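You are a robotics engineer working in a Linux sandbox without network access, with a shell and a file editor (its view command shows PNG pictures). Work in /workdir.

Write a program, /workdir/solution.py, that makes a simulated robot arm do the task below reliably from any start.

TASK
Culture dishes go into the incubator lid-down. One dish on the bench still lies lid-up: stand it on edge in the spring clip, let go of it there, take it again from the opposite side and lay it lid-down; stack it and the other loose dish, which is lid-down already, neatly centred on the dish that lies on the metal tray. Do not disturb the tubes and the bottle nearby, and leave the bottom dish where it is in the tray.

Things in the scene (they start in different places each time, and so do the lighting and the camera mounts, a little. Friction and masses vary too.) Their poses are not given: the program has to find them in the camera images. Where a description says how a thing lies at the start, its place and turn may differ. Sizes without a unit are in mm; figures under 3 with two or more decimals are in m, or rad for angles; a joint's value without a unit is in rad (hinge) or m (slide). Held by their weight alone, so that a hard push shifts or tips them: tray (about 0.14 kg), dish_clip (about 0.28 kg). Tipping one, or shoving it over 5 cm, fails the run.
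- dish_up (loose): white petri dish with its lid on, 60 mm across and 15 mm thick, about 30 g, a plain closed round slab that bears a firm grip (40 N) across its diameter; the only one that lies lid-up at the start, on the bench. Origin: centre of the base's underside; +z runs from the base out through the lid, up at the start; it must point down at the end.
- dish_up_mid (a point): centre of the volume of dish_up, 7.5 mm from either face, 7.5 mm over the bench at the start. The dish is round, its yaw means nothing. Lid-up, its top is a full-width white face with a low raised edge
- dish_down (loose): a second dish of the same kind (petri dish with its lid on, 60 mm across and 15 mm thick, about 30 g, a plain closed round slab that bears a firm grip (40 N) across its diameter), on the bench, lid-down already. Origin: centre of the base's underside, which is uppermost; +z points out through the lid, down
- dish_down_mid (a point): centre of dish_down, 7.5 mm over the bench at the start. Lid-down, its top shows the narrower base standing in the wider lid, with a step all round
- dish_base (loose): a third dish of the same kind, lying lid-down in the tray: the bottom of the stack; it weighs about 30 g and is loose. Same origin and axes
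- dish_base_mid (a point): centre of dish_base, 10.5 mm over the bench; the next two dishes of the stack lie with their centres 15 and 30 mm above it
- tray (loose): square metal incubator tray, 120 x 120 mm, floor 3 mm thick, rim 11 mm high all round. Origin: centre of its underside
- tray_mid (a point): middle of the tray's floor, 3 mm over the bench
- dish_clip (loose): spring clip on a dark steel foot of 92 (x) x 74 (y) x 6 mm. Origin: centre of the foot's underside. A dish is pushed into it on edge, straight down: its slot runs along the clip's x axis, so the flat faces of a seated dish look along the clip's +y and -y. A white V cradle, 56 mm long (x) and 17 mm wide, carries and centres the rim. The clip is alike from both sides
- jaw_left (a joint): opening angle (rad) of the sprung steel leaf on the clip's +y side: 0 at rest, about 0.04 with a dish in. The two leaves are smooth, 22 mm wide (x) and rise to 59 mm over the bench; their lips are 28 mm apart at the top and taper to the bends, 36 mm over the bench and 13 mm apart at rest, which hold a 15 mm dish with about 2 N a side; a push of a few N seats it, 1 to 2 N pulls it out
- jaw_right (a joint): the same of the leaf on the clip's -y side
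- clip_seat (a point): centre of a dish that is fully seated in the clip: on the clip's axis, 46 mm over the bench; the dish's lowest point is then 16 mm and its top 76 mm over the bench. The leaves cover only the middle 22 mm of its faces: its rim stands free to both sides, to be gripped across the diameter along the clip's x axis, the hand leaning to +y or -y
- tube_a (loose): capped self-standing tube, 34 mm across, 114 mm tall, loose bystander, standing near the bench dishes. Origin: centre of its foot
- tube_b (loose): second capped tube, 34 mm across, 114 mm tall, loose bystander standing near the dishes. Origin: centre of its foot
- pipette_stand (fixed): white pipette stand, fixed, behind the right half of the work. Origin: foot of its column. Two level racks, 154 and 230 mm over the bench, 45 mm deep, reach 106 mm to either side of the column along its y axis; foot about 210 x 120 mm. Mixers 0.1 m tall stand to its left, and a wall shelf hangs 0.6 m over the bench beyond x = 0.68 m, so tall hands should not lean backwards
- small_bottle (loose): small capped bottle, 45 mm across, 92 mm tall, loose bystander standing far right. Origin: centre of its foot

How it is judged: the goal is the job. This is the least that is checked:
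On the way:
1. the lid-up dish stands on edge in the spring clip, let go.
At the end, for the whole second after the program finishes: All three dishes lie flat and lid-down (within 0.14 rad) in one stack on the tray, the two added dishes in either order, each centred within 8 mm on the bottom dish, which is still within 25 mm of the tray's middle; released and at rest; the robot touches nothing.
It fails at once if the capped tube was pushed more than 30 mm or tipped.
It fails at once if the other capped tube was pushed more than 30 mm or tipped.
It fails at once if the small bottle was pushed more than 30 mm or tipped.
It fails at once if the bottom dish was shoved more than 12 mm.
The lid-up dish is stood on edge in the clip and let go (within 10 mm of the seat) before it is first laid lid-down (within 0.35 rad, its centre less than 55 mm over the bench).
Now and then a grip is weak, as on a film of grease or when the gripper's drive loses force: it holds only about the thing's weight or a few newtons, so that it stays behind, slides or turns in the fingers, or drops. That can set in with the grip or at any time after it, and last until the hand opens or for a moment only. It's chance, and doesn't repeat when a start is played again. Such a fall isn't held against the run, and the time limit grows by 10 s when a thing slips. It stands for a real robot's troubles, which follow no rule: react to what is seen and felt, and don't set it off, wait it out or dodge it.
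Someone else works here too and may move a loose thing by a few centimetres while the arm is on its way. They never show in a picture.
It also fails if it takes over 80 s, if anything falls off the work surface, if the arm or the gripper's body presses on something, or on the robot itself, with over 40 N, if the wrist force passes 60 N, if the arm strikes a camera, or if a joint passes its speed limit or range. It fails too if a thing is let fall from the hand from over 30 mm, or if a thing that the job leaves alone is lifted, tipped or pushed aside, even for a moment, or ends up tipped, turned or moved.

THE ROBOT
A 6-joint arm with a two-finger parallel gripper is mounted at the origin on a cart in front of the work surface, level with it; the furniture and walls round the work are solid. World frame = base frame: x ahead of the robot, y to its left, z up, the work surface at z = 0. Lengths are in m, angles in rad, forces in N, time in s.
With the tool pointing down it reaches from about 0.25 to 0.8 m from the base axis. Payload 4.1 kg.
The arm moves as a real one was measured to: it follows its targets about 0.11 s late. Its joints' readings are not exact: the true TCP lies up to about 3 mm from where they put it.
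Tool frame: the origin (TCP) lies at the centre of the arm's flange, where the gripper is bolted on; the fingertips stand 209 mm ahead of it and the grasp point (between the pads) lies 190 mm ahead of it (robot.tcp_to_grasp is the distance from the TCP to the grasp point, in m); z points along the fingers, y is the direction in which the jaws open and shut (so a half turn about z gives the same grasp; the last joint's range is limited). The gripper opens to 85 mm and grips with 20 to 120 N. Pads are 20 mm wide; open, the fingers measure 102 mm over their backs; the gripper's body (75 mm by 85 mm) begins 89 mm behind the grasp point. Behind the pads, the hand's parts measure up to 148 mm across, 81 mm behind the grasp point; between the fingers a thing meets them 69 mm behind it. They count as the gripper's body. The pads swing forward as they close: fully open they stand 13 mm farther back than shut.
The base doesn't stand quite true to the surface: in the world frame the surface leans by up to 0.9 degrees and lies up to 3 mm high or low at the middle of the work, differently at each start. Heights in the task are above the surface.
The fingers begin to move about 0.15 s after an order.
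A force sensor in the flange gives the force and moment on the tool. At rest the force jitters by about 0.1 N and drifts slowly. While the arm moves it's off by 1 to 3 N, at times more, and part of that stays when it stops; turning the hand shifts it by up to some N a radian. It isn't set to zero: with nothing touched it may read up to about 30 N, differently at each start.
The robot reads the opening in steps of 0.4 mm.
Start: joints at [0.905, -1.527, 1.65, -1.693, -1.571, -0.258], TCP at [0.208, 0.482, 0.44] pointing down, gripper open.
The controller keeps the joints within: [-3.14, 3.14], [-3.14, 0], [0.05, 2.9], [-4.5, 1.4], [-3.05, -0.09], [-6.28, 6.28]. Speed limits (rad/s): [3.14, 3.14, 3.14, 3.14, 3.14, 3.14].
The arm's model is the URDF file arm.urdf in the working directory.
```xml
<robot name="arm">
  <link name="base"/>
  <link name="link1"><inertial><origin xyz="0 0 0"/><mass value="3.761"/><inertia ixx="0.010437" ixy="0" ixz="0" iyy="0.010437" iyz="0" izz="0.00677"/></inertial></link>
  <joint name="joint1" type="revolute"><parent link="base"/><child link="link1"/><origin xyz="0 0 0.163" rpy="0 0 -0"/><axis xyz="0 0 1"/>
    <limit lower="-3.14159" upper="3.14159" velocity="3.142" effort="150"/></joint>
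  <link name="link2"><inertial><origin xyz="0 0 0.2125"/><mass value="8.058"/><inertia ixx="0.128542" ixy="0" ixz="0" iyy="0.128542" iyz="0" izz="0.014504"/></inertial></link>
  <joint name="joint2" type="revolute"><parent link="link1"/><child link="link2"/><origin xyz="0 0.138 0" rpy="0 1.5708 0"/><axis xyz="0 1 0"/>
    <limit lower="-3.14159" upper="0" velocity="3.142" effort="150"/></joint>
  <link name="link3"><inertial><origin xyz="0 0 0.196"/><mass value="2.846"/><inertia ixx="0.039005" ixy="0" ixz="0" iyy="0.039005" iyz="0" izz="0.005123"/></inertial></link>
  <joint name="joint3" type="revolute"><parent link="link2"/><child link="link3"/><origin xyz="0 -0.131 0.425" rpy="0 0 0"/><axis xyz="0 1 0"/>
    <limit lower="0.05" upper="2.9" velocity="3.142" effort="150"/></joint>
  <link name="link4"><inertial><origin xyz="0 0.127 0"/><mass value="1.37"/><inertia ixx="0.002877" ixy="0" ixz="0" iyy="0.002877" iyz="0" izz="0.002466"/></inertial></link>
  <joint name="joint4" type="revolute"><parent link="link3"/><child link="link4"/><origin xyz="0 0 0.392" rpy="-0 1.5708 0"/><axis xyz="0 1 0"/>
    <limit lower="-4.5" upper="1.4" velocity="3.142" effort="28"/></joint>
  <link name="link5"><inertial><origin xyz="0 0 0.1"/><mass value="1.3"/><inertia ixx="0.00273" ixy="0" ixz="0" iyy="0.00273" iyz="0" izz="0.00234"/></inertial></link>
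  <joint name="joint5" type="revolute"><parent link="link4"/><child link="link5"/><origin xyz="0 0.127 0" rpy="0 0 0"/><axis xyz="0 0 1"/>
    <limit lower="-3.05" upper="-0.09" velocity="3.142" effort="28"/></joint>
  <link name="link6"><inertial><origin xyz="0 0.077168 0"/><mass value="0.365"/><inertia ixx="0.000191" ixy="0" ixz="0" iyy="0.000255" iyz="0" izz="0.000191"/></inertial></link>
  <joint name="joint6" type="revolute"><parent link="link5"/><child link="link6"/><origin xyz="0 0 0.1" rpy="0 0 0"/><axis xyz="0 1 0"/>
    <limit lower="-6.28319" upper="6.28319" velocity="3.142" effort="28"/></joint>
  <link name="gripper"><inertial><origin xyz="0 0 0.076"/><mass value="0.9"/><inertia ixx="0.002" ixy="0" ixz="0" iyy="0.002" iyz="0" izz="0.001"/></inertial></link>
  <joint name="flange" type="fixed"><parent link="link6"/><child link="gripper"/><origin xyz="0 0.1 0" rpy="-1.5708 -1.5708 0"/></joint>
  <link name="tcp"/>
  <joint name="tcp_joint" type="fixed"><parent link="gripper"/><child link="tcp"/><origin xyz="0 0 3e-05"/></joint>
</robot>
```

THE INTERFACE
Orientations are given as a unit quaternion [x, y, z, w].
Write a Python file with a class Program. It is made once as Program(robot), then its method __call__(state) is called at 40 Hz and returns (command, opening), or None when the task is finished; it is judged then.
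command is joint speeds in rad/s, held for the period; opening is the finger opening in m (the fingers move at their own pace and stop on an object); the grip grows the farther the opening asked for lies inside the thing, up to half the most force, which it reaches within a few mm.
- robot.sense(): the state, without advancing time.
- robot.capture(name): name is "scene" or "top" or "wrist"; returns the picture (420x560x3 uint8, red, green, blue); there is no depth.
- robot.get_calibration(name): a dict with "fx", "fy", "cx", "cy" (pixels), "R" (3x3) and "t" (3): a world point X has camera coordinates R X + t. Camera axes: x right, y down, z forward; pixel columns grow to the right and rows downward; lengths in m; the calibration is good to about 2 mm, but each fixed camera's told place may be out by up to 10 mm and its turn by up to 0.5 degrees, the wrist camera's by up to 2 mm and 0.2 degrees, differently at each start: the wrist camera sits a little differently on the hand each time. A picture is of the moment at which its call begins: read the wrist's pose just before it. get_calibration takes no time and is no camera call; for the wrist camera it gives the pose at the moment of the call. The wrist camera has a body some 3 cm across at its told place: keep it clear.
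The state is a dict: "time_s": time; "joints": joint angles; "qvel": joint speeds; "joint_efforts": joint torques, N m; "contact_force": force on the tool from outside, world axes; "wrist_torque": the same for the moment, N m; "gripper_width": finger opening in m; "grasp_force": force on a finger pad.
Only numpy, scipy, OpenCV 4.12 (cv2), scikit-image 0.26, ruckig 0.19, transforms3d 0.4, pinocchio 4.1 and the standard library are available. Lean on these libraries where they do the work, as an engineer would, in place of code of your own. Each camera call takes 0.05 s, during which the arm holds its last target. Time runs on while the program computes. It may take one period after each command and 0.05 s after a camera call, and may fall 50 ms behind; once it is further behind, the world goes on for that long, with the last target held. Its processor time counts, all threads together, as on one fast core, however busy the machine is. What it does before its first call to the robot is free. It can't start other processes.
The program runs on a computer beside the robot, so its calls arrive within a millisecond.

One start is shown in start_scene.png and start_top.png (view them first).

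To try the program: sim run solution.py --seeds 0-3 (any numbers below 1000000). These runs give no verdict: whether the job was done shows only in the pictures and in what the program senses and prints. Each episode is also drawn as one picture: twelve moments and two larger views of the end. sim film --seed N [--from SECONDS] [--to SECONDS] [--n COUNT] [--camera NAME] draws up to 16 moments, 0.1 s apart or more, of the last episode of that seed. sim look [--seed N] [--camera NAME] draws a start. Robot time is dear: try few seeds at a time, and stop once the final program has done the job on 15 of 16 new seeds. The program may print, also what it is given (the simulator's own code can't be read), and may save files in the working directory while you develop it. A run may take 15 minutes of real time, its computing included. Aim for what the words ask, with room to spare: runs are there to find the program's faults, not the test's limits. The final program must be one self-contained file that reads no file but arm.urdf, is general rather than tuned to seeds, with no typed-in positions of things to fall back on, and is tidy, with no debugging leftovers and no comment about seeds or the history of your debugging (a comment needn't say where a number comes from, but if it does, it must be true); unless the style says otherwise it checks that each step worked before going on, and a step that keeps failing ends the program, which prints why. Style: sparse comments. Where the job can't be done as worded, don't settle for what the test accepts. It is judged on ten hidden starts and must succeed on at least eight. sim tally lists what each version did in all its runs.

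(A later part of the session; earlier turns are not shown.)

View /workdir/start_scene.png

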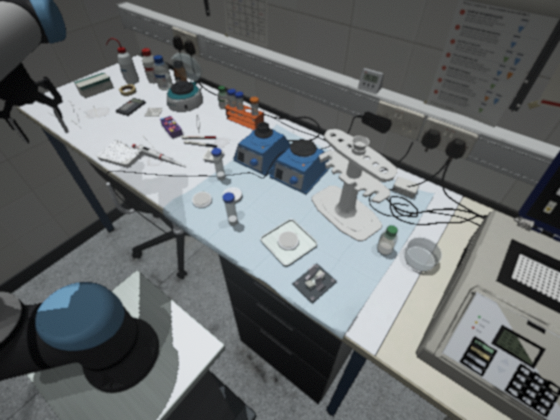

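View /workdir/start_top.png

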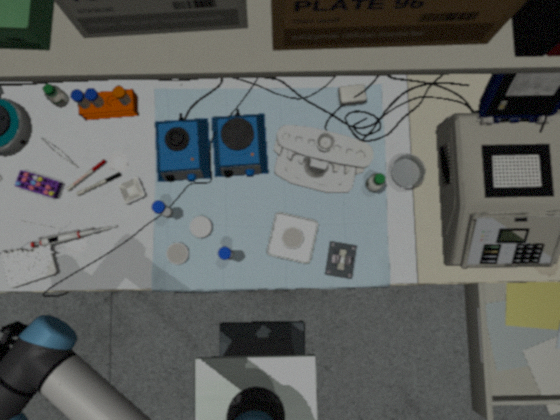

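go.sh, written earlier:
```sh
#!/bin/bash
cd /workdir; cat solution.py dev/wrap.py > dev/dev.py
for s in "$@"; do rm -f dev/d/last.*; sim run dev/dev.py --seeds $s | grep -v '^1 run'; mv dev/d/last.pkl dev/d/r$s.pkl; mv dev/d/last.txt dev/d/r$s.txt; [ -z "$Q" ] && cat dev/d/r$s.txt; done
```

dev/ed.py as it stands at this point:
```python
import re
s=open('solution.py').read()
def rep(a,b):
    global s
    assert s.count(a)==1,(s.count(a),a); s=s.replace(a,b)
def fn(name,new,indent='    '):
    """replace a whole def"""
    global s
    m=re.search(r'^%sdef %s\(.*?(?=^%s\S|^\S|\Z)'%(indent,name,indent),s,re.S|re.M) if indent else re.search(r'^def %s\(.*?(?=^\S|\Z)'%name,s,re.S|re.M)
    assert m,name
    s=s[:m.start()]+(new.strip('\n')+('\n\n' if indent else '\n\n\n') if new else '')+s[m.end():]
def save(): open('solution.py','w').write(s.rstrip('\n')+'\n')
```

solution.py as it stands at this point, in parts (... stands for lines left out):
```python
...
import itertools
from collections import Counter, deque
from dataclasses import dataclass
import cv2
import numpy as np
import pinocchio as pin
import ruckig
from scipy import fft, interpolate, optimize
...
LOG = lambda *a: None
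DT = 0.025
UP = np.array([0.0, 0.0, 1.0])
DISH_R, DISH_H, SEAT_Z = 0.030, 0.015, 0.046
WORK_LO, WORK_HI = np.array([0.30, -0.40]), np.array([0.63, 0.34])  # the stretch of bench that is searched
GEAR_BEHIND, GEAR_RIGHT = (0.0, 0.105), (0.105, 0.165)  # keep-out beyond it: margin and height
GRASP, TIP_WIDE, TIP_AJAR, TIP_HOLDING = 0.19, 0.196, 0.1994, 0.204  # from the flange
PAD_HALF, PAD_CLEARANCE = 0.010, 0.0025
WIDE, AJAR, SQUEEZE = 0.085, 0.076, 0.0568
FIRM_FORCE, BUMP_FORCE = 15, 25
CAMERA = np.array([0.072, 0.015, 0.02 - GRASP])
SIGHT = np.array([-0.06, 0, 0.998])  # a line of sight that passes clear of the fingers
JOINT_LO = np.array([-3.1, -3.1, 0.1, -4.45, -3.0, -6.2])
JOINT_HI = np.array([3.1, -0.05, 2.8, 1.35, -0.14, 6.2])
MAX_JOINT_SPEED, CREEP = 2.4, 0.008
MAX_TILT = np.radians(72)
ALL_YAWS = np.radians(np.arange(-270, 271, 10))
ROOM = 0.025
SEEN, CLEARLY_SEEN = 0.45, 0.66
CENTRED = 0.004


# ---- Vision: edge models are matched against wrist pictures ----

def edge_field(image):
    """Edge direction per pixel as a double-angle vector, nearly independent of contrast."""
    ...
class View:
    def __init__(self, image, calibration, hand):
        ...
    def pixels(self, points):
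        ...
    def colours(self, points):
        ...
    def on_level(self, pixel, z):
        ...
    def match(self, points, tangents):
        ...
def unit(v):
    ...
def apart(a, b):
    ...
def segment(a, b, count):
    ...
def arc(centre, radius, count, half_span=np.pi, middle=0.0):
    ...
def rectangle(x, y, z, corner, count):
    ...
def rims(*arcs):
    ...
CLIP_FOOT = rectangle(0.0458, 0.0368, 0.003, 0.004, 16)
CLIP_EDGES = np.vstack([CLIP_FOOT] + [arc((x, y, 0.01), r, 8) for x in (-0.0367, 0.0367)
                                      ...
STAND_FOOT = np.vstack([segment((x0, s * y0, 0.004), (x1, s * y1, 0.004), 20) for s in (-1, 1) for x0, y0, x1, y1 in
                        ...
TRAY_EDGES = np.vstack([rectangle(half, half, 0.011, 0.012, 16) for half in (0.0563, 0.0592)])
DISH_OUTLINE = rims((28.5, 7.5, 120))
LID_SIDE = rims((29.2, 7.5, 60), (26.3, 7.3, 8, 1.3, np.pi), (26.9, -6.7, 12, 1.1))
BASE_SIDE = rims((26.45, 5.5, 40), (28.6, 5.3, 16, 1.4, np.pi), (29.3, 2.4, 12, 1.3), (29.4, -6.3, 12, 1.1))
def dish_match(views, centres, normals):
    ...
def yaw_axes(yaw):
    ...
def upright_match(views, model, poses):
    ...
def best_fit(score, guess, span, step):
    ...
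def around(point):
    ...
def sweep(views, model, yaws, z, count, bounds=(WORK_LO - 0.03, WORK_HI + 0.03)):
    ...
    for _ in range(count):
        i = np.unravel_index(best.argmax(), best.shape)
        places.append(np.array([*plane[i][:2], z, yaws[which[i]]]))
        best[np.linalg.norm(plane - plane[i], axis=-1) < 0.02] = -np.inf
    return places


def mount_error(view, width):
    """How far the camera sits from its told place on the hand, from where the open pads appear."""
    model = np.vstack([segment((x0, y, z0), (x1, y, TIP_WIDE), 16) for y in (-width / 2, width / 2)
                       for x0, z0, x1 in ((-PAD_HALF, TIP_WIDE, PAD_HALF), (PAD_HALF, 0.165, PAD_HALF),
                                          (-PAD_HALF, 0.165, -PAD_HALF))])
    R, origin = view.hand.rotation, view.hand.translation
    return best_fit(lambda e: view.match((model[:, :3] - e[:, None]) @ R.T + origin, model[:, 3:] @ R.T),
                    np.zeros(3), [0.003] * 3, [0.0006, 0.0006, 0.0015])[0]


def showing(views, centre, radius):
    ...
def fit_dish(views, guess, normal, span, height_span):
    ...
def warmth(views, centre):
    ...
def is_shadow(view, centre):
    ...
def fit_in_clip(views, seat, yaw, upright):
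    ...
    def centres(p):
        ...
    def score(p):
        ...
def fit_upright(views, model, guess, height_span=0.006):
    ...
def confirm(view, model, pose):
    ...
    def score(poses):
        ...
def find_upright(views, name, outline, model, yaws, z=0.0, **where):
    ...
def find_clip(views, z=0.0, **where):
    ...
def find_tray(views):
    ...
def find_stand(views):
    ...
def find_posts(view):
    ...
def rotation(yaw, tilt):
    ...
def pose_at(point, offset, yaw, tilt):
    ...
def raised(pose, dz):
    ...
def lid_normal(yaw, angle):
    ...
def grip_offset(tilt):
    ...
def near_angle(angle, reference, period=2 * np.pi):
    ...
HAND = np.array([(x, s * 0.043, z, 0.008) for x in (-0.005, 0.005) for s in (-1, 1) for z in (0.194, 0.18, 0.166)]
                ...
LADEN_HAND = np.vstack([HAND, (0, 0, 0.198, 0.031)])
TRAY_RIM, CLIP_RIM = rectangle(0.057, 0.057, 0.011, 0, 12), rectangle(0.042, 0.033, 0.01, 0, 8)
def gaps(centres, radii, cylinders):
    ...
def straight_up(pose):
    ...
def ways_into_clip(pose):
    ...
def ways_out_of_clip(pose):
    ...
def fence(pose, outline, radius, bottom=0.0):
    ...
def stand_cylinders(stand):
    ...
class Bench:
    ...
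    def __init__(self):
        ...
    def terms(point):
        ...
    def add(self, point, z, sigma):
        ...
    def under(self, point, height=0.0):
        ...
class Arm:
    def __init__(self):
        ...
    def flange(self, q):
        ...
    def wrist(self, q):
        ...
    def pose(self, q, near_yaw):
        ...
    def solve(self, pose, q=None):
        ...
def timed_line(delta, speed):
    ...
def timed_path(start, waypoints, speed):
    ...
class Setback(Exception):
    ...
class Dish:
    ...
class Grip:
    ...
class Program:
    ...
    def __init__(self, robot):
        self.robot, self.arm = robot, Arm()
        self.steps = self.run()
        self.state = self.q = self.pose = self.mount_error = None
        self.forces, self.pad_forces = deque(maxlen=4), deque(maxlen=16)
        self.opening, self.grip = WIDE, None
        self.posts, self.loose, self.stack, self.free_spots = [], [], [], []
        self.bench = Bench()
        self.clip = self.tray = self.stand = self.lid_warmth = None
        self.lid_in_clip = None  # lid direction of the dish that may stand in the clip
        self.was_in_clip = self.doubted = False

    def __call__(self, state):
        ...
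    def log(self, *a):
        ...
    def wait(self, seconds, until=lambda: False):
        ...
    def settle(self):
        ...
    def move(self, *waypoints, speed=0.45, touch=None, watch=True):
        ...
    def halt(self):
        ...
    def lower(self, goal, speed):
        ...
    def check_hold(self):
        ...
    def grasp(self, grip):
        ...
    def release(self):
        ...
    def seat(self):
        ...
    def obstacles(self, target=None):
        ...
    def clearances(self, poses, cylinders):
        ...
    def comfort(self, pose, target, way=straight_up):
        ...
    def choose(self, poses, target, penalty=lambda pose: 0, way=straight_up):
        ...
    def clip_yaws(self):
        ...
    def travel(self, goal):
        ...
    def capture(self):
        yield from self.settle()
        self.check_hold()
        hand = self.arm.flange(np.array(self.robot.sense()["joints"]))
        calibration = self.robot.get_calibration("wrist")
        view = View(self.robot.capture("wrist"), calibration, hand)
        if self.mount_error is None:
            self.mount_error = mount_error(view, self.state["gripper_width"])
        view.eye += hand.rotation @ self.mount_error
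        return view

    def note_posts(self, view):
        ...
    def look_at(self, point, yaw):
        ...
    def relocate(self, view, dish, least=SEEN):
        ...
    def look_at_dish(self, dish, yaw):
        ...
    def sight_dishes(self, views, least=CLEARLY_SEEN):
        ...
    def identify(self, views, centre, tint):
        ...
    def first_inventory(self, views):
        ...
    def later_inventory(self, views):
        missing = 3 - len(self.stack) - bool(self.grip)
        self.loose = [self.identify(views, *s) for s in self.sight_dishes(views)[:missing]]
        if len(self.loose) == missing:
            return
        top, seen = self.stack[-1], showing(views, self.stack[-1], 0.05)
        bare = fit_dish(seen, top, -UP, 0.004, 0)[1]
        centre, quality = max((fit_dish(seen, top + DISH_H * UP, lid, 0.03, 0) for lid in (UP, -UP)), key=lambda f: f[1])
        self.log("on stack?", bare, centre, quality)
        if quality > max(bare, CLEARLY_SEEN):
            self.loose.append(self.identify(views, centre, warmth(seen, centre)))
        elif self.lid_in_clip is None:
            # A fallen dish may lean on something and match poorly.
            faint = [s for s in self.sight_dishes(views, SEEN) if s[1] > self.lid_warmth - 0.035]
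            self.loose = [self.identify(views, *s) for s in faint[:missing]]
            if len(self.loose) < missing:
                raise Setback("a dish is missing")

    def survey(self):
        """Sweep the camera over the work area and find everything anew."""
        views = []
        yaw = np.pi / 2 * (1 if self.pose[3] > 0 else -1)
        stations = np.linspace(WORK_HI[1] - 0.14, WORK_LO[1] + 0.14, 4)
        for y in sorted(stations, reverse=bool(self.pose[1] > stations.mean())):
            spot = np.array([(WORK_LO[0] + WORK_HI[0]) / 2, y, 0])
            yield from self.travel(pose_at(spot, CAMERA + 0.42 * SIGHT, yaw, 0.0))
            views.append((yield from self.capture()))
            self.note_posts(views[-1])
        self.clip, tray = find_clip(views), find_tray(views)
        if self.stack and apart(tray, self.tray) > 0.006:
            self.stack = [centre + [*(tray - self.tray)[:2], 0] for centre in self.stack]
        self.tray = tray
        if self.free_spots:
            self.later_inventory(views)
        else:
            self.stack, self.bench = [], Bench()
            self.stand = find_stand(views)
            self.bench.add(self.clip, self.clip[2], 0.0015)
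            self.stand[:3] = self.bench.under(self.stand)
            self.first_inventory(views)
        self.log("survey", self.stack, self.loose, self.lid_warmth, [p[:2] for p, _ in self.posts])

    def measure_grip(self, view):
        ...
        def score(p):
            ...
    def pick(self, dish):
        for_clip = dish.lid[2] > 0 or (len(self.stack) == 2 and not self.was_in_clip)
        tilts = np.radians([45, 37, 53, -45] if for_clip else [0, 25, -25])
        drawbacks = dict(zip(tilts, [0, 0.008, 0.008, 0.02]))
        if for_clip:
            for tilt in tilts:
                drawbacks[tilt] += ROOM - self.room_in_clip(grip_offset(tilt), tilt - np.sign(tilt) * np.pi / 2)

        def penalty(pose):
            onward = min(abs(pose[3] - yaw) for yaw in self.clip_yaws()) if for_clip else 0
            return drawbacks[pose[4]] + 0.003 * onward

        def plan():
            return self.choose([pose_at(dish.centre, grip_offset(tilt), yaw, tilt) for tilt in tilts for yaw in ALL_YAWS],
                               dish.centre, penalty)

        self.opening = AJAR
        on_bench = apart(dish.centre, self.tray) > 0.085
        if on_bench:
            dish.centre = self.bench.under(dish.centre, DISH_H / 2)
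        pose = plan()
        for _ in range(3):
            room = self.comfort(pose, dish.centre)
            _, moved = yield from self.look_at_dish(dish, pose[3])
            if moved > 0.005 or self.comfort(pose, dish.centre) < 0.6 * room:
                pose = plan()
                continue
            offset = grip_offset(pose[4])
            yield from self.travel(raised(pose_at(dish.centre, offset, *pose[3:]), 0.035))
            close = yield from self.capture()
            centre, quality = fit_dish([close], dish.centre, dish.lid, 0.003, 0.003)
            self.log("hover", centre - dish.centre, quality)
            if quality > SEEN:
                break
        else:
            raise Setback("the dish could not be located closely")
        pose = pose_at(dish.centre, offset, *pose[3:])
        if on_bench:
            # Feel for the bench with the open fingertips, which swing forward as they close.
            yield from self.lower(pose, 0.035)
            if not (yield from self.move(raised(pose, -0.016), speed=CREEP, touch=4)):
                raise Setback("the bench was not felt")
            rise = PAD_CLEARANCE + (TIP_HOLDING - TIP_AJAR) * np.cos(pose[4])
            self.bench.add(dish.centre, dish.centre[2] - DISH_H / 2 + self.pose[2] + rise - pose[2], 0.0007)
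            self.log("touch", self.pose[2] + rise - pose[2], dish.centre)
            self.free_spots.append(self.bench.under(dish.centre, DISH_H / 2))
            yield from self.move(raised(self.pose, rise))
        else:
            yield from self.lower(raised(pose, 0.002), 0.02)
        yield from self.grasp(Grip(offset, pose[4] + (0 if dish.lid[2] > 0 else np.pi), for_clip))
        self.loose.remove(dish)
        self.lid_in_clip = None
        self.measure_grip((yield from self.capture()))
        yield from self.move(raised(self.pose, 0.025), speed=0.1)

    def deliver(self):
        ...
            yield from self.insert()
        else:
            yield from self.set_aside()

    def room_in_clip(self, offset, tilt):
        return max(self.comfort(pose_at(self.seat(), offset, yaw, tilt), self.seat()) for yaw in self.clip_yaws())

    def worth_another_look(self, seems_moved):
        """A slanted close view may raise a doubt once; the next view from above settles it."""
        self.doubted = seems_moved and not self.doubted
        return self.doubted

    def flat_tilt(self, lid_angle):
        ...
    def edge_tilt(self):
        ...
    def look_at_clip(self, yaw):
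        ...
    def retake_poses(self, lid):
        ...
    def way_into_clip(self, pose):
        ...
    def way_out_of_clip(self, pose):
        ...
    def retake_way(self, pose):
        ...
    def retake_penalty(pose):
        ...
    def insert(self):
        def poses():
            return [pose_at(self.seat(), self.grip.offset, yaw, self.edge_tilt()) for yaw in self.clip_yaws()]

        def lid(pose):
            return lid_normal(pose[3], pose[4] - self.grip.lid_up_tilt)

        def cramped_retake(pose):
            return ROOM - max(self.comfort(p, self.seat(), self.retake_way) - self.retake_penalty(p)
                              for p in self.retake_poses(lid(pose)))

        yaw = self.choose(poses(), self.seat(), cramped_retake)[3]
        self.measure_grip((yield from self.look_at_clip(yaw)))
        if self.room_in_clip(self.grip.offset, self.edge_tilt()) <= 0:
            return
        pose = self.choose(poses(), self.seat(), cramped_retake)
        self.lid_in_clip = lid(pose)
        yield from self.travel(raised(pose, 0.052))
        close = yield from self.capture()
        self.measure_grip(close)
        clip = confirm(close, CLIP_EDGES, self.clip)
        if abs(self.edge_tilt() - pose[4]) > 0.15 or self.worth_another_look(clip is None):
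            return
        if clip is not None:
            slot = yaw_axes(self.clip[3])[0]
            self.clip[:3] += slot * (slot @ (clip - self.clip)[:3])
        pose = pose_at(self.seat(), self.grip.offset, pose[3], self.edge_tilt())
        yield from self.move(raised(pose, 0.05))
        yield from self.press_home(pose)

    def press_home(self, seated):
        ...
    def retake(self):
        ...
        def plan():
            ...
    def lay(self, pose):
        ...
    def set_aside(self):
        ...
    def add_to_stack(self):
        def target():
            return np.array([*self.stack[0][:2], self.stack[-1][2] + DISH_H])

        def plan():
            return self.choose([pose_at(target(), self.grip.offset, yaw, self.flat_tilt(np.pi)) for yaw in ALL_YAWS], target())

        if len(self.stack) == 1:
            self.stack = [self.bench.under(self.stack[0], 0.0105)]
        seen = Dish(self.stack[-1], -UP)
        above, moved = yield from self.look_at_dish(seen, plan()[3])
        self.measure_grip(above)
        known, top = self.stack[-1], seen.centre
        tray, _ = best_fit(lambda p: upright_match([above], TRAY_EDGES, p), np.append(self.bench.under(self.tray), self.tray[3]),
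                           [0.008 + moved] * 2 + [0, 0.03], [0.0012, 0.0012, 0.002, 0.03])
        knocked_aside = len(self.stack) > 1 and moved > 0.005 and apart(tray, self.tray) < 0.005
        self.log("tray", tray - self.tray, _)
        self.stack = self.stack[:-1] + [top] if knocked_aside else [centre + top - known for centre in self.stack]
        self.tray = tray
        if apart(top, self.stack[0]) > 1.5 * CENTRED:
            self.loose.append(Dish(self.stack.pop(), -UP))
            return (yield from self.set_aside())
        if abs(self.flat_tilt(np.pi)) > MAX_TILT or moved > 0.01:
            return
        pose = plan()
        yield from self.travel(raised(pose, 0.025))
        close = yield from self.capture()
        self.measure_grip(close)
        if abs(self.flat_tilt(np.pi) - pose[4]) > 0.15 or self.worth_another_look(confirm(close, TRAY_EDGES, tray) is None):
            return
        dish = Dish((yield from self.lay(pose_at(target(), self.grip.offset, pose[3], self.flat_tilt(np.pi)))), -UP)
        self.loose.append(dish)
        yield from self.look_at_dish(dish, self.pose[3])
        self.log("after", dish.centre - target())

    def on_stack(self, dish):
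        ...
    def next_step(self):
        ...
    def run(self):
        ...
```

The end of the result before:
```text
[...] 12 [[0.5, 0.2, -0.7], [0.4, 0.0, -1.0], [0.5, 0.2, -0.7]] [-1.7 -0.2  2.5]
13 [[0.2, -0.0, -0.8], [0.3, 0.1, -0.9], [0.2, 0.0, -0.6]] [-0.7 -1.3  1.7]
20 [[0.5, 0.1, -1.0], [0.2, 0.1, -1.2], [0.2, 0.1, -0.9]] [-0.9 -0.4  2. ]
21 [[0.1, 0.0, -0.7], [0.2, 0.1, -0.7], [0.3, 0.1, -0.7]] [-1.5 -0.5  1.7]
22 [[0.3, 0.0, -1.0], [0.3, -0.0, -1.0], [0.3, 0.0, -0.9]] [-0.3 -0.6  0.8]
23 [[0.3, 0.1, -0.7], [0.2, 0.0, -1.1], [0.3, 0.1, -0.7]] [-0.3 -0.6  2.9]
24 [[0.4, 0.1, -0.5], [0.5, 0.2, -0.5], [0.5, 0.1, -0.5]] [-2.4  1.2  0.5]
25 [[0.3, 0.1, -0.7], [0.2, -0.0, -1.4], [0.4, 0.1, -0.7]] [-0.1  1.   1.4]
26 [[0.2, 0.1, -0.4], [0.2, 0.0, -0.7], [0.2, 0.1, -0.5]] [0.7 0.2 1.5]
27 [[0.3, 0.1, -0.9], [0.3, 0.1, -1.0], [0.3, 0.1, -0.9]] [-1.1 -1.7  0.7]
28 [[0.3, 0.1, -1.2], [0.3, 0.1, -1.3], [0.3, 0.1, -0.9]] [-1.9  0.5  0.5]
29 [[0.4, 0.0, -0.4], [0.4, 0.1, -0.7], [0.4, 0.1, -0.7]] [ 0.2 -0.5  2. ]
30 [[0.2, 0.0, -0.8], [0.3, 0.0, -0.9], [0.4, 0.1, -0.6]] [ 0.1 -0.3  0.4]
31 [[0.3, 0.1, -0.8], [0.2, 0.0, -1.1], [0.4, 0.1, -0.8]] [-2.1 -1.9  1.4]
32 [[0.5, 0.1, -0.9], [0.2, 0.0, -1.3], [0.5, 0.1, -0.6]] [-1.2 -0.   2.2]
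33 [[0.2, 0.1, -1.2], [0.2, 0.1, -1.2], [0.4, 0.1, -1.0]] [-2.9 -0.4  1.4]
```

```bash
cd /workdir; cat > dev/e11.py <<'E'
exec(open('dev/ed.py').read())
rep("def mount_error(view, width):","def mount_error(view):")
rep("for y in (-width / 2, width / 2)","for y in (-WIDE / 2, WIDE / 2)")
rep('mount_error(view, self.state["gripper_width"])','mount_error(view)')
rep("if self.stack and apart(tray, self.tray) > 0.006:","if self.stack and apart(tray, self.tray) > TRAY_MOVED:")
rep("CENTRED = 0.004","CENTRED, TRAY_MOVED = 0.004, 0.014")
rep("knocked_aside = len(self.stack) > 1 and moved > 0.005 and apart(tray, self.tray) < 0.005","knocked_aside = self.disturbed and len(self.stack) > 1 and moved > 0.005 and apart(tray, self.tray) < TRAY_MOVED")
rep("""        self.tray = tray
        if apart(top""","""        self.tray, self.disturbed = tray, False
        if apart(top""")
rep("self.was_in_clip = self.doubted = False","self.was_in_clip = self.doubted = self.disturbed = False")
rep("""        missing = 3 - len(self.stack) - bool(self.grip)
""","""        self.disturbed = True
        missing = 3 - len(self.stack) - bool(self.grip)
""")
rep("""        pose = plan()
        yield from self.travel(raised(pose, 0.025))
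""","""        pose = plan()
        if self.turns_far(pose):
            return
        yield from self.travel(raised(pose, 0.025))
""")
rep("""        self.lid_in_clip = lid(pose)
""","""        if self.turns_far(pose):
            return
        self.lid_in_clip = lid(pose)
""")
rep("""        pose = plan()
        yaw, tilt = pose[3:]
""","""        pose = plan()
        if self.turns_far(pose):
            return
        yaw, tilt = pose[3:]
""")
rep("""    def worth_another_look(""",'''    def turns_far(self, pose):
        """The arm's errors cancel only if it works with about the yaw it looked with."""
        return abs(pose[3] - self.pose[3]) > 0.6

    def worth_another_look(''')
save()
E
python dev/e11.py; cp solution.py dev/logged.py; sed -i 's/cat solution.py/cat dev\/logged.py/' dev/go.sh; sed -i "s|'solution.py'|'dev/logged.py'|g" dev/ed.py; sed -n '/^class Setback/,$p' dev/logged.py
```

```text
class Setback(Exception):
    """A step did not work; the program takes stock and tries again."""


@dataclass(eq=False)
class Dish:
    centre: np.ndarray
    lid: np.ndarray


@dataclass
class Grip:
    offset: np.ndarray  # dish centre from the grasp point, in tool axes
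    lid_up_tilt: float  # the hand's tilt at which the lid faces up
    for_clip: bool


class Program:
    """Each step is a generator of joint targets, one per period."""

    def __init__(self, robot):
        self.robot, self.arm = robot, Arm()
        self.steps = self.run()
        self.state = self.q = self.pose = self.mount_error = None
        self.forces, self.pad_forces = deque(maxlen=4), deque(maxlen=16)
        self.opening, self.grip = WIDE, None
        self.posts, self.loose, self.stack, self.free_spots = [], [], [], []
        self.bench = Bench()
        self.clip = self.tray = self.stand = self.lid_warmth = None
        self.lid_in_clip = None  # lid direction of the dish that may stand in the clip
        self.was_in_clip = self.doubted = self.disturbed = False

    def __call__(self, state):
        self.state = state
        self.forces.append(np.array(state["contact_force"]))
        self.pad_forces.append(state["grasp_force"])
        q = next(self.steps, None)
        if q is None:
            return None
        speeds, self.q = (q - self.q) / DT, q
        return speeds, self.opening

    def log(self, *a):
        pass

    # Moving

    def wait(self, seconds, until=lambda: False):
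        for _ in range(round(seconds / DT)):
            if until():
                break
            yield self.q

    def settle(self):
        yield from self.wait(0.5, lambda: np.abs(self.state["joints"] - self.q).max() < 0.001)

    def move(self, *waypoints, speed=0.45, touch=None, watch=True):
        """Follow the waypoints. With touch, stop at that upward force and return whether it came."""
        poses = timed_path(self.pose, waypoints, speed)
        if len(poses) == 1:
            return False
        joints = [self.q]
        for pose in poses[1:]:
            joints.append(self.arm.solve(pose, joints[-1]))
            if joints[-1] is None:
                raise Setback("a pose is out of reach")
        stretch = max(1, np.abs(np.diff(joints, axis=0)).max() / (MAX_JOINT_SPEED * DT))
        track = interpolate.interp1d(np.linspace(0, 1, len(joints)), np.hstack([joints, poses]), axis=0)
        rows = list(track(np.linspace(0, 1, int(np.ceil((len(joints) - 1) * stretch)) + 1)[1:]))
        unloaded = np.mean(self.forces, 0)
        for i, row in enumerate(rows + rows[-1:] * (5 if touch else 0)):
            self.pose = row[6:]
            yield row[:6]
            load = self.forces[-1] - unloaded
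            if touch and load[2] > touch:
                yield from self.halt()
                return True
            if watch and np.linalg.norm(load) > BUMP_FORCE:
                yield from self.halt()
                earlier = rows[min(max(i - 12, 0), len(rows) - 1)]
                yield from np.linspace(self.q, earlier[:6], 24)
                self.pose = earlier[6:]
                yield from self.wait(0.3)
                raise Setback("the hand bumped into something")
            self.check_hold()
        return False

    def halt(self):
        """Pull the target back to where the lagging arm is."""
        here, most = np.array(self.state["joints"]), MAX_JOINT_SPEED * DT
        self.pose = self.arm.pose(here, self.pose[3])
        while np.abs(here - self.q).max() > 1e-9:
            yield self.q + (here - self.q).clip(-most, most)

    def lower(self, goal, speed):
        if (yield from self.move(goal, speed=speed, touch=10)):
            yield from self.move(raised(self.pose, 0.015), speed=0.05, watch=False)
            raise Setback("something is in the way below the hand")

    def check_hold(self):
        shut = self.state["gripper_width"] < SQUEEZE + 0.001 and self.state["grasp_force"] < 2
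        if self.grip and (shut or max(self.pad_forces) < 0.02):
            self.grip = None
            raise Setback("the dish slipped out of the hand")

    def grasp(self, grip):
        for _ in range(2):
            self.opening = SQUEEZE
            yield from self.wait(0.8, lambda: self.state["grasp_force"] > FIRM_FORCE)
            yield from self.wait(0.15)
            self.log("grasp", self.state["gripper_width"], self.state["grasp_force"])
            if self.state["gripper_width"] < 2 * DISH_R + 0.002 and self.state["grasp_force"] > FIRM_FORCE:
                self.grip = grip
                return
            yield from self.release()
        raise Setback("the fingers did not get hold of the dish")

    def release(self):
        self.grip, self.opening = None, AJAR
        yield from self.wait(1.0, lambda: self.state["gripper_width"] > AJAR - 0.003)

    # Planning

    def seat(self):
        return self.clip[:3] + SEAT_Z * UP

    def obstacles(self, target=None):
        """Upright cylinders to keep clear of, but for the low thing at target."""
        low = [(*c[:2], DISH_R, c[2] + DISH_H / 2, 0) for c in [d.centre for d in self.loose] + self.stack[-1:]]
        low.append((*self.clip[:2], 0.032, self.clip[2] + (0.06 if self.grip or self.lid_in_clip is None else 0.078), 0))
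        return np.array([post for post, _ in self.posts] + stand_cylinders(self.stand)
                        + [c for c in low if target is None or apart(c, target) > 0.02])

    def clearances(self, poses, cylinders):
        """The hand's least distance from each cylinder, and from the gear beyond the work area, over these poses."""
        poses, spheres = np.atleast_2d(poses), LADEN_HAND if self.grip else HAND
        centres = poses[:, None, :3] + (spheres[:, :3] - GRASP * UP) @ rotation(poses[:, 3], poses[:, 4]).T
        x, y, z = np.moveaxis(centres, -1, 0)
        gear = [(np.hypot((inside + margin).clip(0), (z - height).clip(0)) - spheres[:, 3]).min()
                for inside, (margin, height) in ((WORK_HI[0] - x, GEAR_BEHIND), (y - WORK_LO[1], GEAR_RIGHT))]
        return np.append(gaps(centres, spheres[:, 3], cylinders), gear)

    def comfort(self, pose, target, way=straight_up):
        """Room at a working pose and on the way from it, capped where more is of no use; negative if it cannot be taken."""
        cylinders = self.obstacles(target)
        room = self.clearances([pose, *way(pose)], cylinders).min()
        q = self.arm.solve(pose) if room > 0 and abs(pose[4]) < MAX_TILT else None
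        if q is None:
            return -1
        wrist = self.arm.wrist(q)
        hand = pose[:3] + (HAND[:, :3] - GRASP * UP) @ rotation(*pose[3:]).T
        ledges = fence(self.tray, TRAY_RIM, 0.004) + fence(self.clip, CLIP_RIM, 0.004)
        return min(ROOM, room, *gaps(wrist, np.full(2, 0.065), cylinders), np.hypot(*wrist[0, :2]) - 0.22,
                   4 * gaps(hand, HAND[:, 3], np.array(ledges)).min() + 0.008,
                   (hand[:, 2] - HAND[:, 3])[HAND[:, 2] < 0.14].min() - 0.01)

    def choose(self, poses, target, penalty=lambda pose: 0, way=straight_up):
        """The roomiest of the poses, with little turning on the way there."""
        comforts = [self.comfort(p, target, way) for p in poses]
        merits = [c - 0.002 * abs(p[3] - self.pose[3]) - penalty(p) if c > 0 else -np.inf
                  for p, c in zip(poses, comforts)]
        if max(comforts, default=0) <= 0:
            raise Setback("there is no room for the hand")
        best = int(np.argmax(merits))
        self.log("choose", np.degrees(poses[best][3:]), "comfort", comforts[best])
        return poses[best]

    def clip_yaws(self):
        return [yaw for yaw in self.clip[3] + np.pi * np.arange(-2.5, 3) if abs(yaw) < ALL_YAWS[-1]]

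    def travel(self, goal):
        """Go up, across and down, no higher than the things on the way ask for, swinging out to the front if need be."""
        if self.stand is None:
            return (yield from self.move(goal))
        cylinders, options = self.obstacles(), []
        enough = np.minimum(ROOM, self.clearances([self.pose, goal], cylinders))
        for lift, (bow, step) in itertools.product(np.arange(0, 0.18, 0.02), ((0, 0), (0.06, 0), (0, 0.04), (0, 0.1))):
            z = min(self.pose[2], goal[2]) + lift
            start, end = (raised(p, max(0, z - p[2])) - [step, 0, 0, 0, 0] for p in (self.pose, goal))
            way = [start, (start + end) / 2 - [bow, 0, 0, 0, 0], end] if bow else [start, end]
            options.append((lift + 1.5 * bow + 2 * step, way))
        least_cost, best, blocked = np.inf, None, True
        for detour, way in sorted(options, key=lambda o: o[0]):
            if 0.04 * detour > least_cost:
                break
            stops = [self.pose, *way, goal]
            room = self.clearances(np.vstack([np.linspace(a, b, 16) for a, b in zip(stops, stops[1:])]), cylinders)
            cost = (enough - room).max() + 0.04 * detour
            if cost < least_cost:
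                least_cost, best, blocked = cost, way, (room < np.minimum(0, enough - 0.001)).any()
                info = (detour, room.min(), (enough - room).max())
        self.log("travel", info)
        if blocked:
            raise Setback("there is no free way for the hand")
        yield from self.move(*best, goal)

    # Looking

    def capture(self):
        yield from self.settle()
        self.check_hold()
        hand = self.arm.flange(np.array(self.robot.sense()["joints"]))
        calibration = self.robot.get_calibration("wrist")
        view = View(self.robot.capture("wrist"), calibration, hand)
        if self.mount_error is None:
            self.mount_error = mount_error(view)
        view.eye += hand.rotation @ self.mount_error
        return view

    def note_posts(self, view):
        for post, share in find_posts(view):
            same = [i for i, (p, _) in enumerate(self.posts) if p[3] == post[3] and apart(p, post) < 0.05]
            if not same:
                self.posts.append((post, share))
            elif share > min(self.posts[same[0]][1], 0.8):
                self.posts[same[0]] = (post, share)

    def look_at(self, point, yaw):
        """A picture from above the point, from as close and as straight as there is room for."""
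        cylinders, options = self.obstacles(), []
        for distance, aside in itertools.product(np.arange(0.26, 0.37, 0.02), (0, -0.03, 0.03, -0.06, 0.06, -0.09, 0.09)):
            pose = pose_at(point, CAMERA + distance * SIGHT + [0, aside, 0], yaw, 0.0)
            options.append((min(*self.clearances(pose, cylinders), ROOM) - 0.05 * distance - 0.1 * abs(aside), pose))
        yield from self.travel(max(options, key=lambda o: o[0])[1])
        view = yield from self.capture()
        self.note_posts(view)
        return view

    def relocate(self, view, dish, least=SEEN):
        """A flat dish's centre in a view from above, even if it has been moved a little; None if it is not there."""
        fits = [fit_dish([view], place, dish.lid, 0.003, 0)
                for place in sweep([view], DISH_OUTLINE, [0], dish.centre[2], 3, around(dish.centre))]
        self.log("relocate", dish.centre, fits[0], fits[1][1], warmth([view], fits[0][0]))
        fits = [(q - 5 * apart(c, dish.centre), c) for c, q in fits if q > least and apart(c, dish.centre) < 0.055]
        return max(fits, key=lambda f: f[0])[1] if fits else None

    def look_at_dish(self, dish, yaw):
        """Update the dish, and any other loose one that shows, from above; return the view and how far it was off."""
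        view = yield from self.look_at(dish.centre, yaw)
        for other in self.loose:
            if other is not dish and (centre := self.relocate(view, other, 2 * SEEN)) is not None:
                other.centre = centre
        centre = self.relocate(view, dish)
        if centre is None:
            raise Setback("a dish is no longer where it lay")
        known, dish.centre = dish.centre, centre
        return view, apart(known, centre)

    def sight_dishes(self, views, least=CLEARLY_SEEN):
        """(centre, warmth) of the dishes that lie on the bench or in the tray, the clearest first."""
        fits = []
        for place in sweep(views, DISH_OUTLINE, [0], DISH_H / 2, 6):
            if all(apart(place, p) > 0.04 for p in [post for post, _ in self.posts] + self.stack + [self.stand]):
                guess = self.bench.under(place, DISH_H / 2 + (0.003 if apart(place, self.tray) < 0.04 else 0))
                centre, quality, view = max(((*fit_dish([v], guess, lid, 0.005, 0.003), v) for lid in (UP, -UP)
                                             for v in showing(views, place, DISH_R)), key=lambda f: f[1])
                if not is_shadow(view, centre):
                    fits.append((quality, np.append(centre[:2], guess[2]), warmth([view], centre)))
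        self.log("sighted", fits)
        sighted = []
        for quality, centre, tint in sorted(fits, key=lambda f: -f[0]):
            if quality > least and all(apart(centre, other) > 0.05 for other, _ in sighted):
                sighted.append((centre, tint))
        return sighted

    def identify(self, views, centre, tint):
        lid = UP if tint < self.lid_warmth else -UP
        return Dish(fit_dish(showing(views, centre, DISH_R), centre, lid, 0.004, 0)[0], lid)

    def first_inventory(self, views):
        """Of three dishes the whitest is the lid-up one, and the one in the tray the stack's bottom."""
        sighted = self.sight_dishes(views)[:3]
        if len(sighted) < 3 or min(apart(centre, self.tray) for centre, _ in sighted) > 0.04:
            raise Setback("the three dishes were not all found")
        self.lid_warmth = np.mean(sorted(tint for _, tint in sighted)[:2])
        base, *self.loose = sorted((self.identify(views, *s) for s in sighted), key=lambda d: apart(d.centre, self.tray))
        self.stack = [base.centre]
        for dish, height in [(base, 0.0105)] + [(d, DISH_H / 2) for d in self.loose if d.lid[2] < 0]:
            seen, _ = fit_dish(showing(views, dish.centre, DISH_R), dish.centre, -UP, 0.002, 0.006)
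            self.log("dish z", seen[2] - height)
            self.bench.add(seen, seen[2] - height, 0.003)

    def later_inventory(self, views):
        self.disturbed = True
        missing = 3 - len(self.stack) - bool(self.grip)
        self.loose = [self.identify(views, *s) for s in self.sight_dishes(views)[:missing]]
        if len(self.loose) == missing:
            return
        top, seen = self.stack[-1], showing(views, self.stack[-1], 0.05)
        bare = fit_dish(seen, top, -UP, 0.004, 0)[1]
        centre, quality = max((fit_dish(seen, top + DISH_H * UP, lid, 0.03, 0) for lid in (UP, -UP)), key=lambda f: f[1])
        self.log("on stack?", bare, centre, quality)
        if quality > max(bare, CLEARLY_SEEN):
            self.loose.append(self.identify(views, centre, warmth(seen, centre)))
        elif self.lid_in_clip is None:
            # A fallen dish may lean on something and match poorly.
< truncated lines 297-319 >
...Bench()
            self.stand = find_stand(views)
            self.bench.add(self.clip, self.clip[2], 0.0015)
            self.stand[:3] = self.bench.under(self.stand)
            self.first_inventory(views)
        self.log("survey", self.stack, self.loose, self.lid_warmth, [p[:2] for p, _ in self.posts])

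    def measure_grip(self, view):
        """Find the dish between the fingers, where it may have slid or turned."""
        grip, (yaw, tilt) = self.grip, self.pose[3:]
        along = unit(grip.offset - CAMERA) * [1, 0, 1]
        axes = np.array([np.cross([0, 1, 0], along), along])

        def score(p):
            centres = view.hand.translation + (GRASP * UP + grip.offset + p[:, :2] @ axes) @ view.hand.rotation.T
            match = dish_match([view], centres, lid_normal(yaw, tilt - grip.lid_up_tilt - p[:, 2]))
            return match - 8 * np.abs(p[:, 1]) - 0.2 * np.abs(p[:, 2])

        fit, quality = best_fit(score, np.zeros(3), [0.003, 0, 0], [0.001, 0.002, 0.05])
        slid_fit, slid_quality = best_fit(score, np.zeros(3), [0.018, 0.015, 1.5], [0.001, 0.003, 0.075])
        self.log("in hand", fit[0], quality, slid_fit, slid_quality)
        if slid_quality > quality + 0.18:
            fit, quality = slid_fit, slid_quality
        if quality > SEEN:
            self.grip = Grip(grip.offset + fit[:2] @ axes, grip.lid_up_tilt + fit[2], grip.for_clip)

    # Steps

    def pick(self, dish):
        for_clip = dish.lid[2] > 0 or (len(self.stack) == 2 and not self.was_in_clip)
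        tilts = np.radians([45, 37, 53, -45] if for_clip else [0, 25, -25])
        drawbacks = dict(zip(tilts, [0, 0.008, 0.008, 0.02]))
        if for_clip:
            for tilt in tilts:
                drawbacks[tilt] += ROOM - self.room_in_clip(grip_offset(tilt), tilt - np.sign(tilt) * np.pi / 2)

        def penalty(pose):
            onward = min(abs(pose[3] - yaw) for yaw in self.clip_yaws()) if for_clip else 0
            return drawbacks[pose[4]] + 0.003 * onward

        def plan():
            return self.choose([pose_at(dish.centre, grip_offset(tilt), yaw, tilt) for tilt in tilts for yaw in ALL_YAWS],
                               dish.centre, penalty)

        self.opening = AJAR
        on_bench = apart(dish.centre, self.tray) > 0.085
        if on_bench:
            dish.centre = self.bench.under(dish.centre, DISH_H / 2)
        pose = plan()
        for _ in range(3):
            room = self.comfort(pose, dish.centre)
            _, moved = yield from self.look_at_dish(dish, pose[3])
            if moved > 0.005 or self.comfort(pose, dish.centre) < 0.6 * room:
                pose = plan()
                continue
            offset = grip_offset(pose[4])
            yield from self.travel(raised(pose_at(dish.centre, offset, *pose[3:]), 0.035))
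            close = yield from self.capture()
            centre, quality = fit_dish([close], dish.centre, dish.lid, 0.003, 0.003)
            self.log("hover", centre - dish.centre, quality)
            if quality > SEEN:
                break
        else:
            raise Setback("the dish could not be located closely")
        pose = pose_at(dish.centre, offset, *pose[3:])
        if on_bench:
            # Feel for the bench with the open fingertips, which swing forward as they close.
            yield from self.lower(pose, 0.035)
            if not (yield from self.move(raised(pose, -0.016), speed=CREEP, touch=4)):
                raise Setback("the bench was not felt")
            rise = PAD_CLEARANCE + (TIP_HOLDING - TIP_AJAR) * np.cos(pose[4])
            self.bench.add(dish.centre, dish.centre[2] - DISH_H / 2 + self.pose[2] + rise - pose[2], 0.0007)
            self.log("touch", self.pose[2] + rise - pose[2], dish.centre)
            self.free_spots.append(self.bench.under(dish.centre, DISH_H / 2))
            yield from self.move(raised(self.pose, rise))
        else:
            yield from self.lower(raised(pose, 0.002), 0.02)
        yield from self.grasp(Grip(offset, pose[4] + (0 if dish.lid[2] > 0 else np.pi), for_clip))
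        self.loose.remove(dish)
        self.lid_in_clip = None
        self.measure_grip((yield from self.capture()))
        yield from self.move(raised(self.pose, 0.025), speed=0.1)

    def deliver(self):
        """Take the held dish onward; if it has turned too far in the fingers, to where it can be taken anew."""
        if not self.grip.for_clip and abs(self.flat_tilt(np.pi)) < MAX_TILT:
            yield from self.add_to_stack()
        elif self.room_in_clip(self.grip.offset, self.edge_tilt()) > 0:
            yield from self.insert()
        else:
            yield from self.set_aside()

    def room_in_clip(self, offset, tilt):
        return max(self.comfort(pose_at(self.seat(), offset, yaw, tilt), self.seat()) for yaw in self.clip_yaws())

    def turns_far(self, pose):
        """The arm's errors cancel only if it works with about the yaw it looked with."""
        return abs(pose[3] - self.pose[3]) > 0.6

    def worth_another_look(self, seems_moved):
        """A slanted close view may raise a doubt once; the next view from above settles it."""
        self.doubted = seems_moved and not self.doubted
        return self.doubted

    def flat_tilt(self, lid_angle):
        return near_angle(self.grip.lid_up_tilt + lid_angle, 0)

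    def edge_tilt(self):
        return near_angle(self.grip.lid_up_tilt + np.pi / 2, 0, np.pi)

    def look_at_clip(self, yaw):
        for _ in range(3):
            view = yield from self.look_at(self.clip[:3], yaw)
            known, self.clip = self.clip, find_clip([view], self.clip[2], bounds=around(self.clip))
            if apart(known, self.clip) < 0.008:
                return view
        raise Setback("the clip does not stay in place")

    def retake_poses(self, lid):
        """Grips on a dish in the clip from its base's side, the camera under or over the hand."""
        poses = []
        for yaw in self.clip_yaws():
            side = -np.sign(lid @ lid_normal(yaw, np.pi / 2))
            poses += [pose_at(self.seat(), grip_offset(side * (lean - np.pi / 2)), yaw, side * lean)
                      for lean in np.radians([45, 37, 53, 29, 21])]
        return poses

    def way_into_clip(self, pose):
        cylinders = self.obstacles(self.clip)
        return max(ways_into_clip(pose), key=lambda p: min(*self.clearances(p, cylinders), ROOM))

    def way_out_of_clip(self, pose):
        cylinders = self.obstacles(self.clip)
        return max(ways_out_of_clip(pose), key=lambda way: min(*self.clearances(way, cylinders), 0.4 * ROOM))

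    def retake_way(self, pose):
        return [self.way_into_clip(pose), *self.way_out_of_clip(pose)]

    @staticmethod
    def retake_penalty(pose):
        return 0.02 * abs(abs(pose[4]) - np.pi / 4) + 0.006 * (pose[4] < 0)

    def insert(self):
        def poses():
            return [pose_at(self.seat(), self.grip.offset, yaw, self.edge_tilt()) for yaw in self.clip_yaws()]

        def lid(pose):
            return lid_normal(pose[3], pose[4] - self.grip.lid_up_tilt)

        def cramped_retake(pose):
            return ROOM - max(self.comfort(p, self.seat(), self.retake_way) - self.retake_penalty(p)
                              for p in self.retake_poses(lid(pose)))

        yaw = self.choose(poses(), self.seat(), cramped_retake)[3]
        self.measure_grip((yield from self.look_at_clip(yaw)))
        if self.room_in_clip(self.grip.offset, self.edge_tilt()) <= 0:
            return
        pose = self.choose(poses(), self.seat(), cramped_retake)
        if self.turns_far(pose):
            return
        self.lid_in_clip = lid(pose)
        yield from self.travel(raised(pose, 0.052))
        close = yield from self.capture()
        self.measure_grip(close)
        clip = confirm(close, CLIP_EDGES, self.clip)
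        if abs(self.edge_tilt() - pose[4]) > 0.15 or self.worth_another_look(clip is None):
            return
        if clip is not None:
            slot = yaw_axes(self.clip[3])[0]
            self.clip[:3] += slot * (slot @ (clip - self.clip)[:3])
        pose = pose_at(self.seat(), self.grip.offset, pose[3], self.edge_tilt())
        yield from self.move(raised(pose, 0.05))
        yield from self.press_home(pose)

    def press_home(self, seated):
        yield from self.lower(raised(seated, 0.007), 0.035)
        t = yield from self.move(raised(seated, -0.005), speed=CREEP, touch=6)
        self.log("seated", t, self.pose[2] - seated[2])
        yield from self.release()
        yield from self.move(raised(self.pose, 0.05))

    def retake(self):
        """Take the dish from the clip from its base's side; if it is not fully seated, push it home instead."""
        def plan():
            return self.choose(self.retake_poses(self.lid_in_clip), self.seat(), self.retake_penalty, self.retake_way)

        self.opening = AJAR
        above = yield from self.look_at_clip(plan()[3])
        pose = plan()
        if self.turns_far(pose):
            return
        yaw, tilt = pose[3:]
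        upright = -np.sign(tilt) * np.pi / 2
        yield from self.travel(self.way_into_clip(pose))
        close = yield from self.capture()
        centre, lean, quality = fit_in_clip([above, close], self.seat(), yaw, upright)
        self.log("in clip", centre - self.seat(), lean, quality)
        if quality < SEEN:
            self.lid_in_clip = None
            raise Setback("no dish is seen in the clip")
        proud = centre[2] - self.seat()[2]
        seated = proud < 0.0065
        self.was_in_clip |= seated
        offset = grip_offset(tilt + upright)
        yield from self.lower(pose_at(centre, offset, yaw, tilt + (0 if seated else lean)), 0.05)
        yield from self.grasp(Grip(offset, tilt - upright, False))
        if seated:
            yield from self.move(*self.way_out_of_clip(self.pose), speed=0.1)
        else:
            yield from self.move(raised(pose, proud), speed=0.03)
            yield from self.press_home(pose)

    def lay(self, pose):
        """Lower the held dish until it rests, let go and return where its centre is."""
        yield from self.move(raised(pose, 0.024))
        yield from self.lower(raised(pose, 0.006), 0.035)
        landed = yield from self.move(raised(pose, -0.007), speed=CREEP, touch=3.5)
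        self.log("placed", landed, self.pose[2] - pose[2])
        centre = self.pose[:3] + rotation(*self.pose[3:]) @ self.grip.offset
        yield from self.release()
        yield from self.move(raised(self.pose, 0.03))
        if not landed:
            raise Setback("the dish was not felt to land")
        return centre

    def set_aside(self):
        tilt = near_angle(self.grip.lid_up_tilt, 0, np.pi)
        spots = [spot for spot in self.free_spots if min(apart(spot, self.clip), apart(spot, self.tray) - 0.025) > 0.09]
        pose = self.choose([pose_at(spot, self.grip.offset, yaw, tilt) for spot in spots for yaw in ALL_YAWS], None)
        yield from self.travel(raised(pose, 0.025))
        lid = UP * np.sign(np.cos(tilt - self.grip.lid_up_tilt))
        self.loose.append(Dish((yield from self.lay(pose)), lid))

    def add_to_stack(self):
        def target():
            return np.array([*self.stack[0][:2], self.stack[-1][2] + DISH_H])

        def plan():
            return self.choose([pose_at(target(), self.grip.offset, yaw, self.flat_tilt(np.pi)) for yaw in ALL_YAWS], target())

        if len(self.stack) == 1:
            self.stack = [self.bench.under(self.stack[0], 0.0105)]
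        seen = Dish(self.stack[-1], -UP)
        above, moved = yield from self.look_at_dish(seen, plan()[3])
        self.measure_grip(above)
        known, top = self.stack[-1], seen.centre
        tray, _ = best_fit(lambda p: upright_match([above], TRAY_EDGES, p), np.append(self.bench.under(self.tray), self.tray[3]),
                           [0.008 + moved] * 2 + [0, 0.03], [0.0012, 0.0012, 0.002, 0.03])
        knocked_aside = self.disturbed and len(self.stack) > 1 and moved > 0.005 and apart(tray, self.tray) < TRAY_MOVED
        self.log("tray", tray - self.tray, _)
        self.stack = self.stack[:-1] + [top] if knocked_aside else [centre + top - known for centre in self.stack]
        self.tray, self.disturbed = tray, False
        if apart(top, self.stack[0]) > 1.5 * CENTRED:
            self.loose.append(Dish(self.stack.pop(), -UP))
            return (yield from self.set_aside())
        if abs(self.flat_tilt(np.pi)) > MAX_TILT or moved > 0.01:
            return
        pose = plan()
        if self.turns_far(pose):
            return
        yield from self.travel(raised(pose, 0.025))
        close = yield from self.capture()
        self.measure_grip(close)
        if abs(self.flat_tilt(np.pi) - pose[4]) > 0.15 or self.worth_another_look(confirm(close, TRAY_EDGES, tray) is None):
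            return
        dish = Dish((yield from self.lay(pose_at(target(), self.grip.offset, pose[3], self.flat_tilt(np.pi)))), -UP)
        self.loose.append(dish)
        yield from self.look_at_dish(dish, self.pose[3])
        self.log("after", dish.centre - target())

    def on_stack(self, dish):
        return (dish.lid[2] < -0.99 and apart(dish.centre, self.stack[0]) < CENTRED
                and abs(dish.centre[2] - self.stack[-1][2] - DISH_H) < DISH_H / 2)

    def next_step(self):
        if self.grip:
            yield from self.deliver()
        elif len(self.loose) + len(self.stack) < 3:
            yield from self.retake()
        else:
            dish = min(self.loose, key=lambda d: (apart(d.centre, self.stack[0]) > 2 * DISH_R, d.lid[2]))
            if self.on_stack(dish):
                self.loose.remove(dish)
                self.stack.append(dish.centre)
            else:
                yield from self.pick(dish)

    def run(self):
        self.q = np.array(self.state["joints"])
        self.pose = self.arm.pose(self.q, 0.0)
        setbacks, surveyed = Counter(), False
        for _ in range(30):
            try:
                if not surveyed:
                    yield from self.survey()
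                    surveyed = True
                yield from self.next_step()
            except Setback as setback:
                reason, surveyed = str(setback), False
                setbacks[reason] += 1
                self.log("SETBACK", reason)
                print(f"{self.state['time_s']:.1f} s: {reason}")
                if setbacks[reason] == 4:
                    print(f"Giving up: {reason}, again and again.")
                    return
                if not self.grip and self.opening == SQUEEZE:
                    yield from self.release()
            if len(self.stack) == 3:
                offsets = " and ".join(f"{1000 * apart(centre, self.stack[0]):.1f}" for centre in self.stack[1:])
                print(f"Stacked lid-down, {offsets} mm off the bottom dish's centre.")
                return
        print("Giving up: the steps do not lead to a centred stack.")
```

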